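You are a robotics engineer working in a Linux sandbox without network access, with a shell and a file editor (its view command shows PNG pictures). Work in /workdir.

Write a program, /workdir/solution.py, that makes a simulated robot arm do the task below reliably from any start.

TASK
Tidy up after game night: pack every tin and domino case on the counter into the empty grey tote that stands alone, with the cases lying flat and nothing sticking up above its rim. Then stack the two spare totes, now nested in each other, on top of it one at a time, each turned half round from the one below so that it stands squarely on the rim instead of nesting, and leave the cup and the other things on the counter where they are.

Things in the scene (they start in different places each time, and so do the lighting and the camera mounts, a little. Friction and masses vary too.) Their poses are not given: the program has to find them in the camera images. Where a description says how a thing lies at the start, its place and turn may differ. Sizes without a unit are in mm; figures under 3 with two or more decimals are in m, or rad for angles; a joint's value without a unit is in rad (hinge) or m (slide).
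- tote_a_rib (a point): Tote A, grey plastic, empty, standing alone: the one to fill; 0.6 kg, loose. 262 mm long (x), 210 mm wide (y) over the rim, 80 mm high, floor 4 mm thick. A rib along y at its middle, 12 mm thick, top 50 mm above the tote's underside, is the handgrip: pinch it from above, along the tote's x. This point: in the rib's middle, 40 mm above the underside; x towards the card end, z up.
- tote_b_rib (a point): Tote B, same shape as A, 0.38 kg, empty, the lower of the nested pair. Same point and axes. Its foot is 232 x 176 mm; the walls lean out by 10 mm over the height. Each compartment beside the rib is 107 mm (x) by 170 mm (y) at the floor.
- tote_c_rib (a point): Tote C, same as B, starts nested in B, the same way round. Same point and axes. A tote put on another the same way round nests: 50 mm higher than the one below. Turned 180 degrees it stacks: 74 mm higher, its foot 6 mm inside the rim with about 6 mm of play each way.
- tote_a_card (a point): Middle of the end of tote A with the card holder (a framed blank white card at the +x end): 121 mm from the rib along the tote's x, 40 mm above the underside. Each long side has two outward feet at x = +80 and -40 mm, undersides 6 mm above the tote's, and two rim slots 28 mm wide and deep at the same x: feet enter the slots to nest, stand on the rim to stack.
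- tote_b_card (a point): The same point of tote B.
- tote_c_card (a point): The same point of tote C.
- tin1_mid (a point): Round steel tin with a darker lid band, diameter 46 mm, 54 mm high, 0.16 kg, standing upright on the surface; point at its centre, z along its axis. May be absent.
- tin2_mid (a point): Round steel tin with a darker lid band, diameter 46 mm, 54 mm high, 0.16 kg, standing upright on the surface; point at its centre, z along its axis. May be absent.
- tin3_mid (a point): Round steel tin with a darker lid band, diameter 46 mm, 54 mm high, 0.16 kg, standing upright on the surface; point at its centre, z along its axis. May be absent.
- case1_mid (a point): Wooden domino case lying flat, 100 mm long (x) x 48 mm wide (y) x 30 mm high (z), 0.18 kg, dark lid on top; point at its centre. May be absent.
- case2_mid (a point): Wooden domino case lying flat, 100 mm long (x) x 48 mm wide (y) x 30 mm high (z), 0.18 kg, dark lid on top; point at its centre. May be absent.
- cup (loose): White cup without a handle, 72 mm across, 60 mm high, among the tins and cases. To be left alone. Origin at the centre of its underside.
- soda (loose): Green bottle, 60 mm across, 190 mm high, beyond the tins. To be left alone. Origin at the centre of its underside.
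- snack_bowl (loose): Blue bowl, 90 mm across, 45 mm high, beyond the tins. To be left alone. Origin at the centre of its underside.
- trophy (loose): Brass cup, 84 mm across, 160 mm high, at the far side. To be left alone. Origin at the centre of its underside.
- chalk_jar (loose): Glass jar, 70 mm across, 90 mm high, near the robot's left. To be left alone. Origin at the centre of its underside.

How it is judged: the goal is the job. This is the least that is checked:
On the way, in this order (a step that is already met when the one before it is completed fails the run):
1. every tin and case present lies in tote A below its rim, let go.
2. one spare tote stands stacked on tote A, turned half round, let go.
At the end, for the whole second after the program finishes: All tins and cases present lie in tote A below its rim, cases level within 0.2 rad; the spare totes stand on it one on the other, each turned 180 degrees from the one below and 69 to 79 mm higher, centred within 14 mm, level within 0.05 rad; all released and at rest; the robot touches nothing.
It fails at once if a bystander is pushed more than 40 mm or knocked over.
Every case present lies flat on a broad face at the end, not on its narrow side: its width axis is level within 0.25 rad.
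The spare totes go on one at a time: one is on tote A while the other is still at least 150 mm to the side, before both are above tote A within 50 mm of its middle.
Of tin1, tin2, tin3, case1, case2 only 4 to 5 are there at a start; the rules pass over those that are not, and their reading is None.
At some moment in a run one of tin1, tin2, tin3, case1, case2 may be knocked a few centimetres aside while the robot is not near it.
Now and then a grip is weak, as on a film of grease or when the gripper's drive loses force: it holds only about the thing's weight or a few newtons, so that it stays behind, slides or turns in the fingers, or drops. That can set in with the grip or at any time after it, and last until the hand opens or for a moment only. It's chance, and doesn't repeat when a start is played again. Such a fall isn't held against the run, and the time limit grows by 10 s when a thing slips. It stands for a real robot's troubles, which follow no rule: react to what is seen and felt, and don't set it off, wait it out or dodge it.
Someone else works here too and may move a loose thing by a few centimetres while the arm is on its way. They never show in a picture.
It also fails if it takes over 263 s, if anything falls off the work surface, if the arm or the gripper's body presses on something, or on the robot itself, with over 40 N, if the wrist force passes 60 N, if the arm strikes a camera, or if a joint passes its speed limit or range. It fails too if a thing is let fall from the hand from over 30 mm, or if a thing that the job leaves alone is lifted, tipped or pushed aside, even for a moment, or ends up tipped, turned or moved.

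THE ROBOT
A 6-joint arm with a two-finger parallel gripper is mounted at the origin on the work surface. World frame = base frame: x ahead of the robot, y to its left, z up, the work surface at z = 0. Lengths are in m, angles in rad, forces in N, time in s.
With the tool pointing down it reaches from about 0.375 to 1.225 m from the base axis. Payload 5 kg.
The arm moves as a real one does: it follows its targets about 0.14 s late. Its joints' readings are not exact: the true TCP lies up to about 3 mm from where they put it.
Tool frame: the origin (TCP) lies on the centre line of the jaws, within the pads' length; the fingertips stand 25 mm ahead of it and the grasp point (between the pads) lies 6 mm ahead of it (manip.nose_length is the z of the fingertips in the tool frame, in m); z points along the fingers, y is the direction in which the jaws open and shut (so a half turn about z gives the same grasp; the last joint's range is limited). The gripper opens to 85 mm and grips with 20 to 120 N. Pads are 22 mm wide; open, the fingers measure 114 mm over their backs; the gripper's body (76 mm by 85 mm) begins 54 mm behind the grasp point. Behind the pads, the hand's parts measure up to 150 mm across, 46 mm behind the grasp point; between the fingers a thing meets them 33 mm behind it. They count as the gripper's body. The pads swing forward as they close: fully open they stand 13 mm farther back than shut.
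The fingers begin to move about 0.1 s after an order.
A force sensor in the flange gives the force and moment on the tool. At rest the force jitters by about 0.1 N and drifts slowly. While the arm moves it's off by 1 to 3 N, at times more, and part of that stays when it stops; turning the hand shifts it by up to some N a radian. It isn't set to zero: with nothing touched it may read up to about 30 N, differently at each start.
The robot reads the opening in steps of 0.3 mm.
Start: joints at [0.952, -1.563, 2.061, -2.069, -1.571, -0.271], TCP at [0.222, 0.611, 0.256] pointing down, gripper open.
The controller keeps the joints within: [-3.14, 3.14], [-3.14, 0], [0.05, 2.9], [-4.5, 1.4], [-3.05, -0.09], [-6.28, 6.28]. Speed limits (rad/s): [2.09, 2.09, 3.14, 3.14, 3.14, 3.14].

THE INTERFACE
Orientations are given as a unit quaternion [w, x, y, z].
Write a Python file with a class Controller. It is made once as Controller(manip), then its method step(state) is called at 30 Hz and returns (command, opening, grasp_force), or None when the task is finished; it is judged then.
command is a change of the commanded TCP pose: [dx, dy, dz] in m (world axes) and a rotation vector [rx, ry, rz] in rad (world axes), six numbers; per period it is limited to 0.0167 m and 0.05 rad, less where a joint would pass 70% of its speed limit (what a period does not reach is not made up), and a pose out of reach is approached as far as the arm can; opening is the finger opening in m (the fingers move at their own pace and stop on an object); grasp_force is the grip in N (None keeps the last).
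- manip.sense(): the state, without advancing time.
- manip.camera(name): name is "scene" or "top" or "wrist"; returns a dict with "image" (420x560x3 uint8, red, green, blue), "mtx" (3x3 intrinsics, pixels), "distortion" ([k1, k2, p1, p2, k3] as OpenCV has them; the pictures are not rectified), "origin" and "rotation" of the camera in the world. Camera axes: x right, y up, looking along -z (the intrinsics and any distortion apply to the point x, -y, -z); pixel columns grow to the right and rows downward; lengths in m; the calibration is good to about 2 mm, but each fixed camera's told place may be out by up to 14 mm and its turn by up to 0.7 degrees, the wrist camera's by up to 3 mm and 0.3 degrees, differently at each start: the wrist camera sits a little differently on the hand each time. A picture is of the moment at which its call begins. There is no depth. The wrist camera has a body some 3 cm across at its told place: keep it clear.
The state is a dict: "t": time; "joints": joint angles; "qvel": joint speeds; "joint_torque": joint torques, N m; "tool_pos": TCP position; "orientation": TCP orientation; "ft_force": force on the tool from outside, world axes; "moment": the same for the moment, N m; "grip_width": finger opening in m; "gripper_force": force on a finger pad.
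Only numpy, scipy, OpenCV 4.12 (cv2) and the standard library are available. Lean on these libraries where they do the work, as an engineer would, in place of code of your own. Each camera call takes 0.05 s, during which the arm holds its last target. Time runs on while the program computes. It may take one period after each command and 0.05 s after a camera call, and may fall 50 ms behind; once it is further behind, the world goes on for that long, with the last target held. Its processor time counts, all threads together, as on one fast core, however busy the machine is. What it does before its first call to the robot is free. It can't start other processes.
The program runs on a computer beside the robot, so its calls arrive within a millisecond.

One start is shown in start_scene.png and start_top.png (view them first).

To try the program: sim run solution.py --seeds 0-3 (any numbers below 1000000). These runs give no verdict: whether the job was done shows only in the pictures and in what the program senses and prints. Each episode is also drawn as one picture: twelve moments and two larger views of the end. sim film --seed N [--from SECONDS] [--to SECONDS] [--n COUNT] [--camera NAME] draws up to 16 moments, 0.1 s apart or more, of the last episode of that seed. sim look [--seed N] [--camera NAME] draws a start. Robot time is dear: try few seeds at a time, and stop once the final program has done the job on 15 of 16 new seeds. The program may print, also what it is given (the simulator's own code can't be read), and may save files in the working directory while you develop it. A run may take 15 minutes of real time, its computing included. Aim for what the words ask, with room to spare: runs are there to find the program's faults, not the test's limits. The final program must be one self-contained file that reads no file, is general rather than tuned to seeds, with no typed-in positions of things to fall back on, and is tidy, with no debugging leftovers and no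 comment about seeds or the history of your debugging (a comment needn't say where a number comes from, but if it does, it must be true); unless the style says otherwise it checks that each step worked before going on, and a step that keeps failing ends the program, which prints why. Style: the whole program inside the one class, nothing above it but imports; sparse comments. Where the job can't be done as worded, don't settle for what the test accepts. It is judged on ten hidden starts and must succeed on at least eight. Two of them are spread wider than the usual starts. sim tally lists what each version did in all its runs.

View /workdir/start_scene.png

View /workdir/start_top.png

```bash
cd /workdir; ls -la; sim --help; sim run --help; sim look --help; sim film --help; nproc; python3 -V
```

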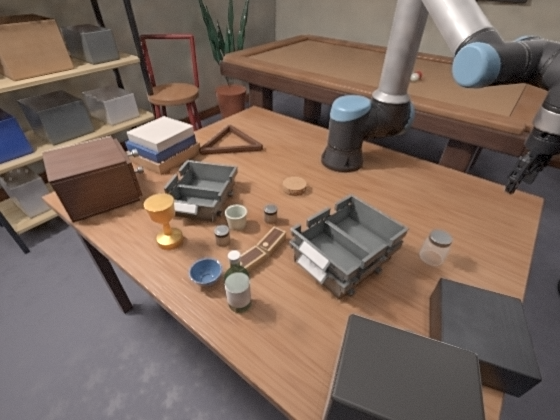

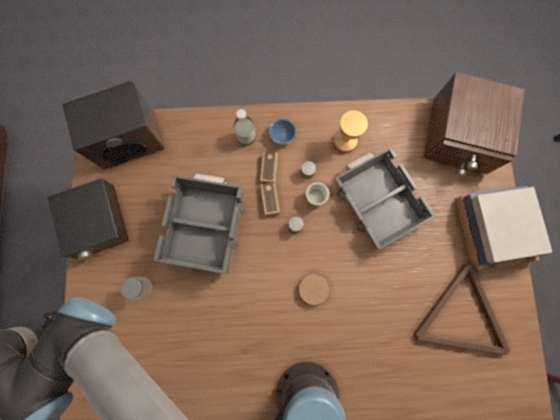

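```text
total 644
drwxr-xr-x  3 agent agent   4096 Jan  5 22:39 .
drwxr-xr-x 23 root  root    4096 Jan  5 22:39 ..
drwxr-xr-x  2 agent agent   4096 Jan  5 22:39 pics
-rw-r--r--  1 agent agent 330718 Jan  1  1970 start_scene.png
-rw-r--r--  1 agent agent 314455 Jan  1  1970 start_top.png
usage: sim [-h] {run,look,film,tally} ...

positional arguments:
  {run,look,film,tally}

options:
  -h, --help            show this help message and exit
usage: sim run [-h] [--seeds SEEDS] [--film] program

positional arguments:
  program

options:
  -h, --help     show this help message and exit
  --seeds SEEDS
  --film
usage: sim look [-h] [--seed SEED] [--camera CAMERA]

options:
  -h, --help       show this help message and exit
  --seed SEED
  --camera CAMERA
usage: sim film [-h] [--seed SEED] [--from START] [--to STOP] [--n N]
                [--camera CAMERA]

options:
  -h, --help       show this help message and exit
  --seed SEED
  --from START
  --to STOP
  --n N
  --camera CAMERA
4
Python 3.13.15
```

```bash
cd /workdir; for s in 0 1 2 3 4 5; do sim look --seed $s --camera top; done; sim look --seed 0 --camera wrist; ls -la pics; sim tally; python3 -c "import numpy,scipy,cv2;print(numpy.__version__,scipy.__version__,cv2.__version__)"; pip list 2>/dev/null
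```

```text
picture: /workdir/pics/look_1.png
picture: /workdir/pics/look_2.png
picture: /workdir/pics/look_3.png
picture: /workdir/pics/look_4.png
picture: /workdir/pics/look_5.png
picture: /workdir/pics/look_6.png
picture: /workdir/pics/look_7.png
total 2116
drwxr-xr-x 2 agent agent   4096 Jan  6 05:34 .
drwxr-xr-x 3 agent agent   4096 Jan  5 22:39 ..
-rw-r--r-- 1 agent agent 307547 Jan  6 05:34 look_1.png
-rw-r--r-- 1 agent agent 305276 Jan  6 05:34 look_2.png
-rw-r--r-- 1 agent agent 311739 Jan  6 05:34 look_3.png
-rw-r--r-- 1 agent agent 310266 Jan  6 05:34 look_4.png
-rw-r--r-- 1 agent agent 309966 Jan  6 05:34 look_5.png
-rw-r--r-- 1 agent agent 313372 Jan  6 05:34 look_6.png
-rw-r--r-- 1 agent agent 285777 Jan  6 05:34 look_7.png
no runs yet
2.3.5 1.16.1 4.12.0
```

```bash
cd /workdir; python3 -c "
import cv2,numpy as np
im=[cv2.resize(cv2.imread(f'pics/look_{i}.png')[60:360,60:520],None,fx=2,fy=2,interpolation=cv2.INTER_CUBIC) for i in range(1,7)]
cv2.imwrite('m.png',np.vstack([np.hstack(im[i:i+2]) for i in (0,2,4)]))"
```

View /workdir/m.png

View /workdir/pics/look_7.png

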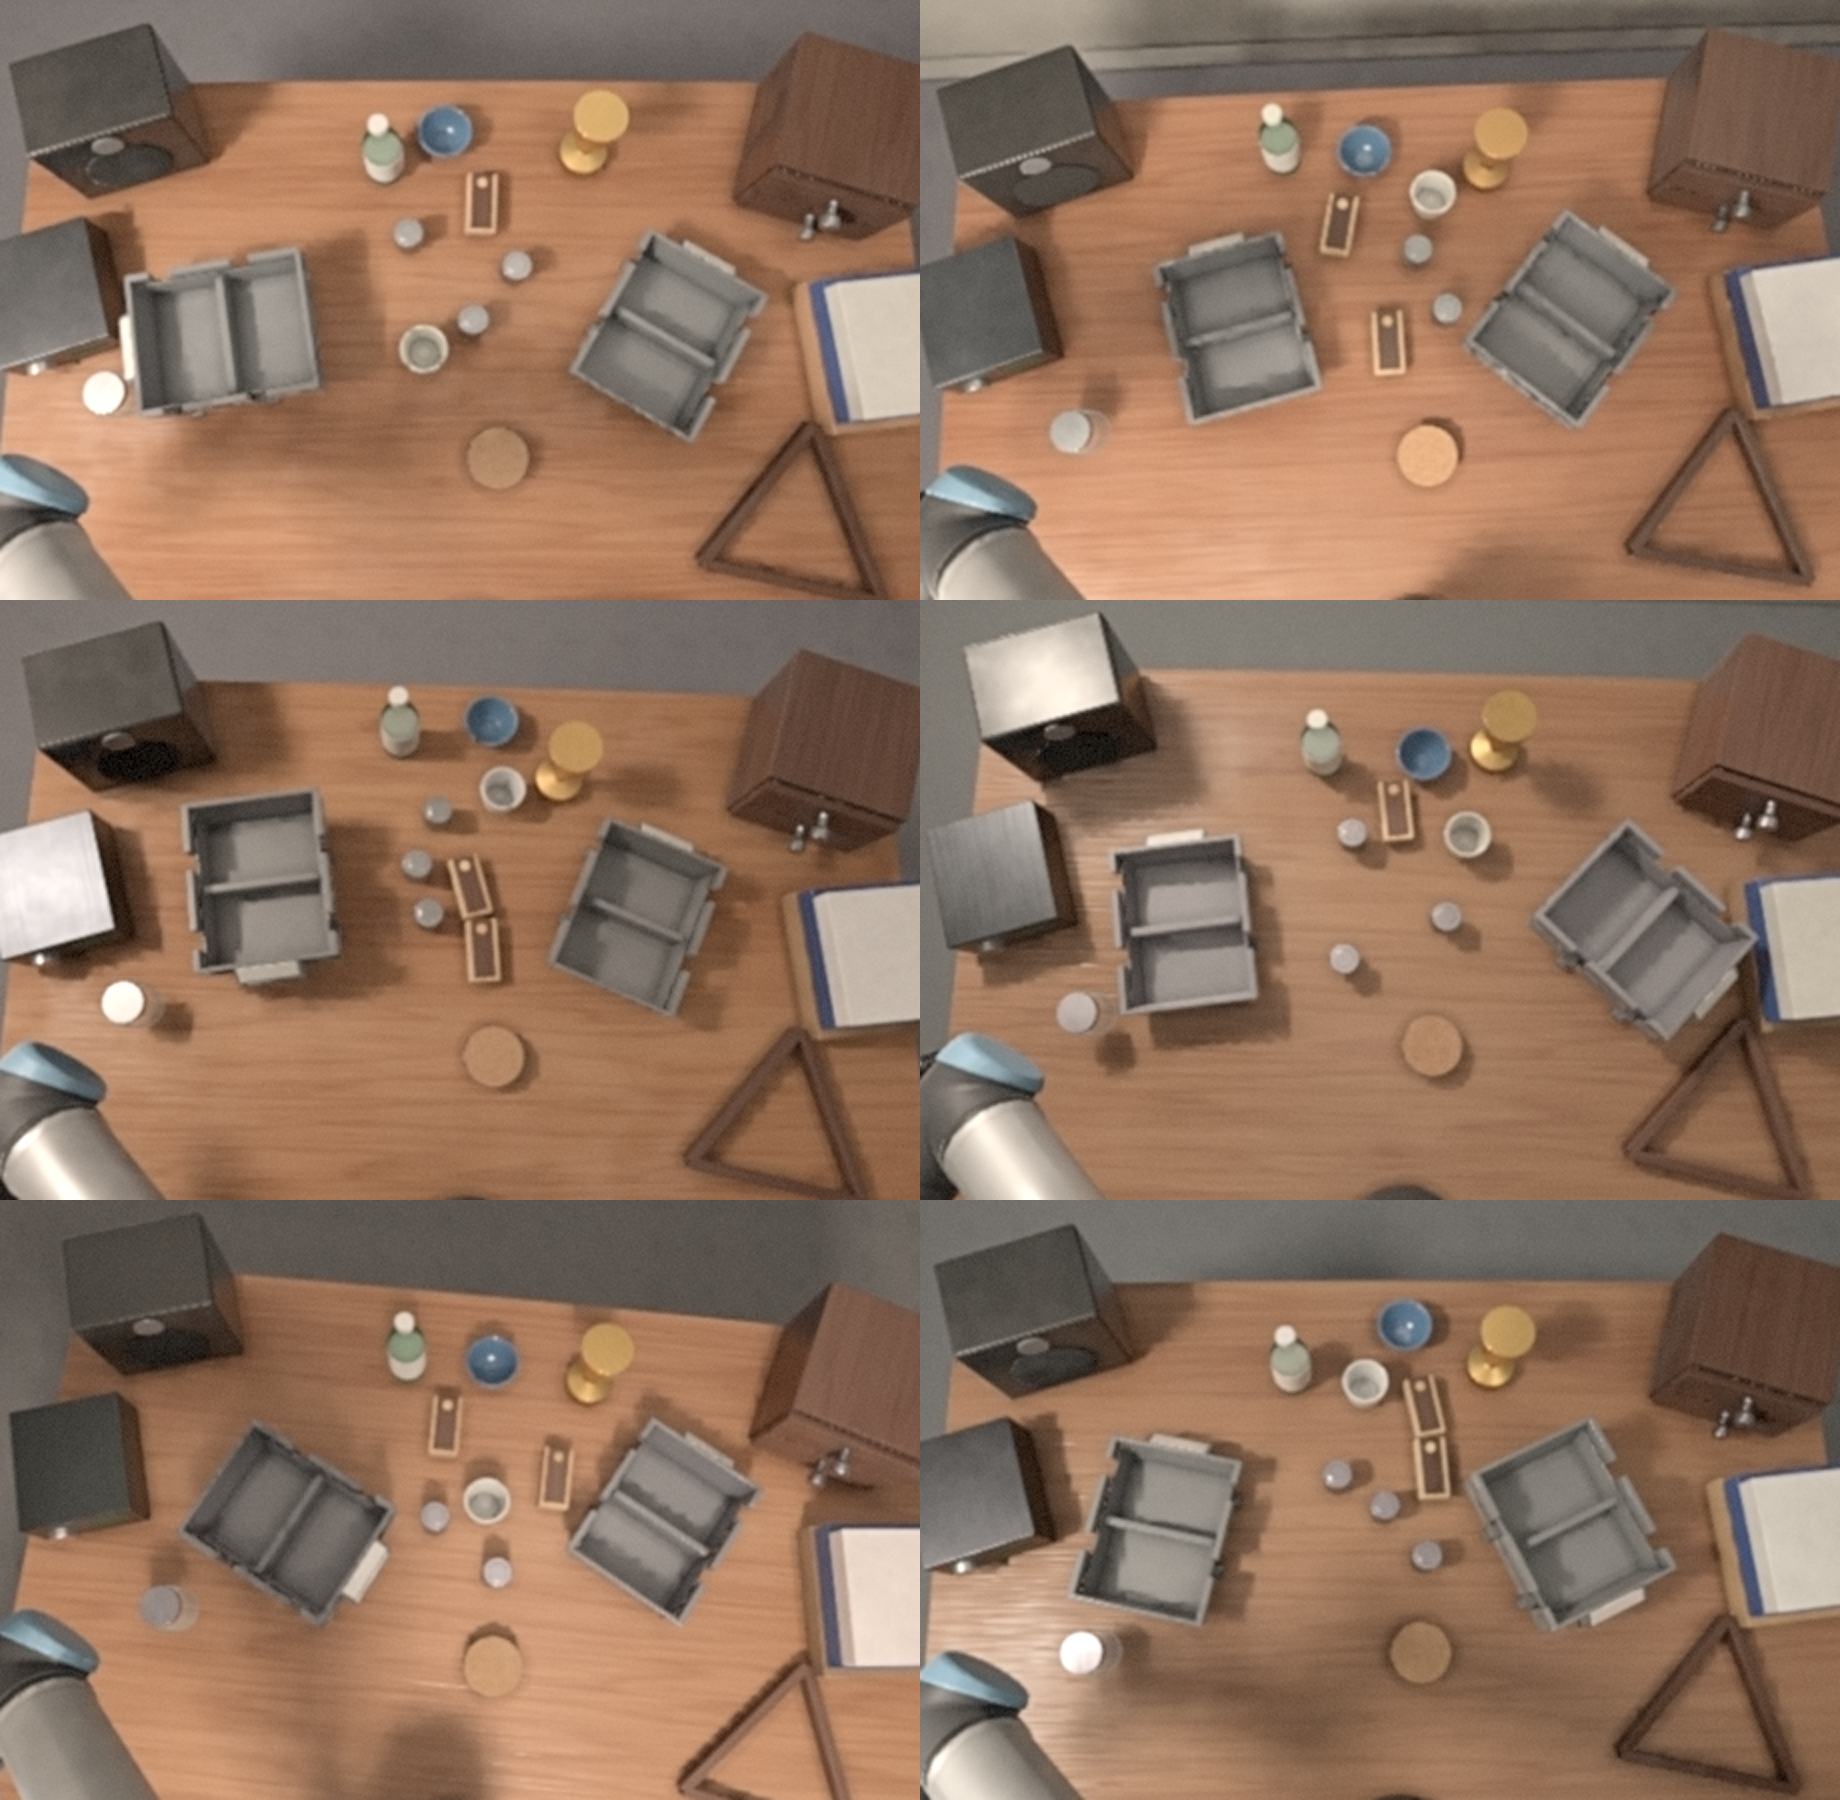

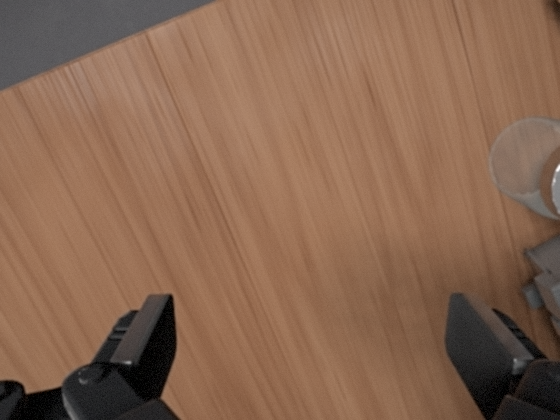

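```bash
cd /workdir; mkdir -p data; cat > probe.py <<'E'
import numpy as np, cv2, pickle, os, time
from scipy.spatial.transform import Rotation as Rot
class Controller:
    def __init__(s, m):
        s.m=m; s.g=None; s.open=0.085; s.log=[]
    def step(s, st):
        s.st=st
        if s.g is None:
            s.p=np.array(st['tool_pos']); s.R=Rot.from_quat(st['orientation'],scalar_first=True); s.g=s.run()
        try: c=next(s.g)
        except StopIteration:
            pickle.dump(s.log,open('data/probe_%d.pkl'%len(os.listdir('data')),'wb')); return None
        return c,s.open,40
    def snap(s,n):
        st=s.m.sense(); c=s.m.camera(n); s.log.append((n,c,st)); return c
    def move(s,p,yaw):
        R=Rot.from_euler('z',yaw)*Rot.from_euler('x',np.pi)
        d=np.array(p)-s.p; r=(R*s.R.inv()).as_rotvec()
        n=int(max(np.linalg.norm(d)/0.3,np.linalg.norm(r)/1.0,.3)*1.5*30)
        u=np.linspace(0,1,n+1); u=np.diff(u*u*(3-2*u))
        for k in u: yield np.r_[d*k,r*k]
        s.p=np.array(p); s.R=R
        for i in range(15): yield np.zeros(6)
        print(round(s.st['t'],2),np.round(np.array(s.st['tool_pos'])-p,4),np.round(s.st['joints'],2),np.round(s.st['ft_force'],2))
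    def run(s):
        print(s.st, s.m.nose_length, s.R.as_matrix(), [a for a in dir(s.m) if a[0]!='_'])
        for n in('top','scene','wrist'):
            c=s.snap(n); print(n,{k:v for k,v in c.items() if k!='image'})
        o=s.R.inv().apply(np.array(c['origin'])-s.p); rot=np.array(c['rotation'])
        if rot.size==4: rot=Rot.from_quat(rot,scalar_first=True).as_matrix()
        Rc=s.R.inv().as_matrix()@rot; print(o,Rc)
        x=s.R.apply([1,0,0]); y0=np.arctan2(x[1],x[0]); print('yaw',y0)
        base=round((y0-1.2)/(np.pi/2))*np.pi/2
        for t,z,dy in [((.6,.28,.1),.36,0),((.6,.28,.1),.26,0),((.68,0,0),.36,0),((.6,0,0),.22,0),((.74,0,0),.22,0),((.6,-.3,.05),.32,0),((.6,-.3,.05),.22,0),((.6,-.3,.05),.22,-1.5)]:
            R=Rot.from_euler('z',base+dy)*Rot.from_euler('x',np.pi)
            ax=R.apply(-Rc[:,2]); oo=R.apply(o); L=(t[2]-z-oo[2])/ax[2]
            p=np.array(t)-ax*L-oo
            yield from s.move(p,base+dy)
            s.snap('wrist'); s.snap('top'); s.snap('scene')
        s.open=0
        for i in range(35):
            yield np.zeros(6); print(round(s.st['grip_width'],4),round(s.st['gripper_force'],1),end='; ')
        s.snap('wrist')
E
time sim run probe.py --seeds 2; ls data
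```

```text
seed 2: ran (18.77 s)
  peaks (forces smoothed over 0.04 s; joint_speed as a share of its limit): {'wrist_N': 2.13, 'joint_speed': 0.31}
  printed:
    {'t': 0.0, 'joints': array([ 0.95200258, -1.56329898,  2.06120143, -2.0687997 , -1.57080045,
           -0.27099775]), 'qvel': array([-0.00061859, -0.00070139,  0.00092324,  0.0009995 ,  0.00072794,
           -0.00115237]), 'joint_torque': array([ 1.13624722e-02, -4.19882121e+01, -4.15334185e+01, -4.12906396e+00,
            8.14680583e-03, -7.67406868e-03]), 'tool_pos': array([0.22154866, 0.61109544, 0.25634458]), 'orientation': array([-1.49093520e-05,  8.18787701e-01,  5.74096419e-01,  4.82492982e-05]), 'ft_force': array([ -0.35841818,  -3.21490163, -12.96048596]), 'moment': array([ 0.11352817,  0.1769275 , -0.04575665]), 'gripper_force': 0.0, 'grip_width': 0.085504} 0.025 [[ 3.40826599e-01  9.40126175e-01  6.18930528e-05]
     [ 9.40126172e-01 -3.40826603e-01  7.98146867e-05]
     [ 9.61306751e-05  3.09843106e-05 -9.99999995e-01]] ['PlanningError', 'camera', 'nose_length', 'sense']
    top {'mtx': array([[375.11914171,   0.        , 277.98793422],
           [  0.        , 375.11914171, 206.79929611],
           [  0.        ,   0.        ,   1.        ]]), 'distortion': array([-0.04044858,  0.        ,  0.        ,  0.        ,  0.        ]), 'origin': array([0.33789378, 0.08524786, 1.23348457]), 'rotation': array([ 0.70904413,  0.0614554 , -0.07875285, -0.69805275])}
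    scene {'mtx': array([[307.50848986,   0.        , 280.73538816],
           [  0.        , 307.50848986, 215.17337591],
           [  0.        ,   0.        ,   1.        ]]), 'distortion': array([0.00609625, 0.        , 0.        , 0.        , 0.        ]), 'origin': array([1.14777874, 0.52766107, 0.68988497]), 'rotation': array([0.402569  , 0.18080775, 0.38205822, 0.81195953])}
    wrist {'mtx': array([[462.19641438,   0.        , 280.04875119],
           [  0.        , 462.19641438, 207.96950276],
           [  0.        ,   0.        ,   1.        ]]), 'distortion': array([-0.03494302,  0.        ,  0.        ,  0.        ,  0.        ]), 'origin': array([0.23772062, 0.68261123, 0.37344654]), 'rotation': array([ 0.97435523, -0.14393466,  0.02568434, -0.17104099])}
    [ 0.07275696 -0.00916718 -0.11709525] [[ 1.31158490e-04  9.57218721e-01  2.89365346e-01]
     [ 9.99999634e-01 -3.70025194e-04  7.70778547e-04]
     [ 8.44876123e-04  2.89365139e-01 -9.57218419e-01]]
    yaw 1.223000324769905
    3.38 [ 0. -0. -0.] [ 0.15 -1.56  1.86 -1.87 -1.57  0.15] [ -1.93  -4.52 -12.86]
    4.53 [ 0. -0.  0.] [ 0.15 -1.54  2.03 -2.06 -1.57  0.15] [ -1.39  -3.98 -12.39]
    6.82 [ 0.  0. -0.] [-0.25 -1.47  1.76 -1.87 -1.57 -0.25] [ -2.19  -3.99 -13.11]
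    8.37 [ 0. -0.  0.] [-0.3  -1.56  2.14 -2.14 -1.57 -0.3 ] [ -1.92  -3.99 -12.61]
    9.72 [-0. -0. -0.] [-0.24 -1.34  1.88 -2.11 -1.57 -0.24] [ -2.18  -4.46 -12.5 ]
    12.07 [ 0. -0. -0.] [-0.69 -1.5   1.88 -1.94 -1.57 -0.69] [ -1.48  -4.27 -12.78]
    13.22 [ 0. -0.  0.] [-0.72 -1.47  2.03 -2.14 -1.57 -0.72] [ -1.8   -4.3  -12.96]
    16.1 [0. 0. 0.] [-0.75 -1.5   2.06 -2.14 -1.57  0.75] [ -3.34  -2.32 -12.88]
    0.0848 0.0; 0.0848 0.0; 0.0848 0.0; 0.0815 0.0; 0.0772 0.0; 0.0728 0.0; 0.0681 0.0; 0.0635 0.0; 0.0584 0.0; 0.0538 0.0; 0.0484 0.0; 0.0434 0.0; 0.0384 0.0; 0.0331 0.0; 0.0277 0.0; 0.0224 0.0; 0.017 0.0; 0.0117 0.0; 0.0067 0.0; 0.0017 0.0; 0.0 0.0; 0.0 0.0; 0.0 0.0; 0.0 0.0; 0.0 0.0; 0.0 0.0; 0.0 0.0; 0.0 0.0; 0.0 0.0; 0.0 0.0; 0.0 0.0; 0.0 0.0; 0.0 0.0; 0.0 0.0; 0.0 0.0; 
seed 2 drawn, picture: /workdir/pics/film_1_2.png
1 run
probe_0.pkl

real	0m16.785s
user	0m0.031s
sys	0m0.000s
```

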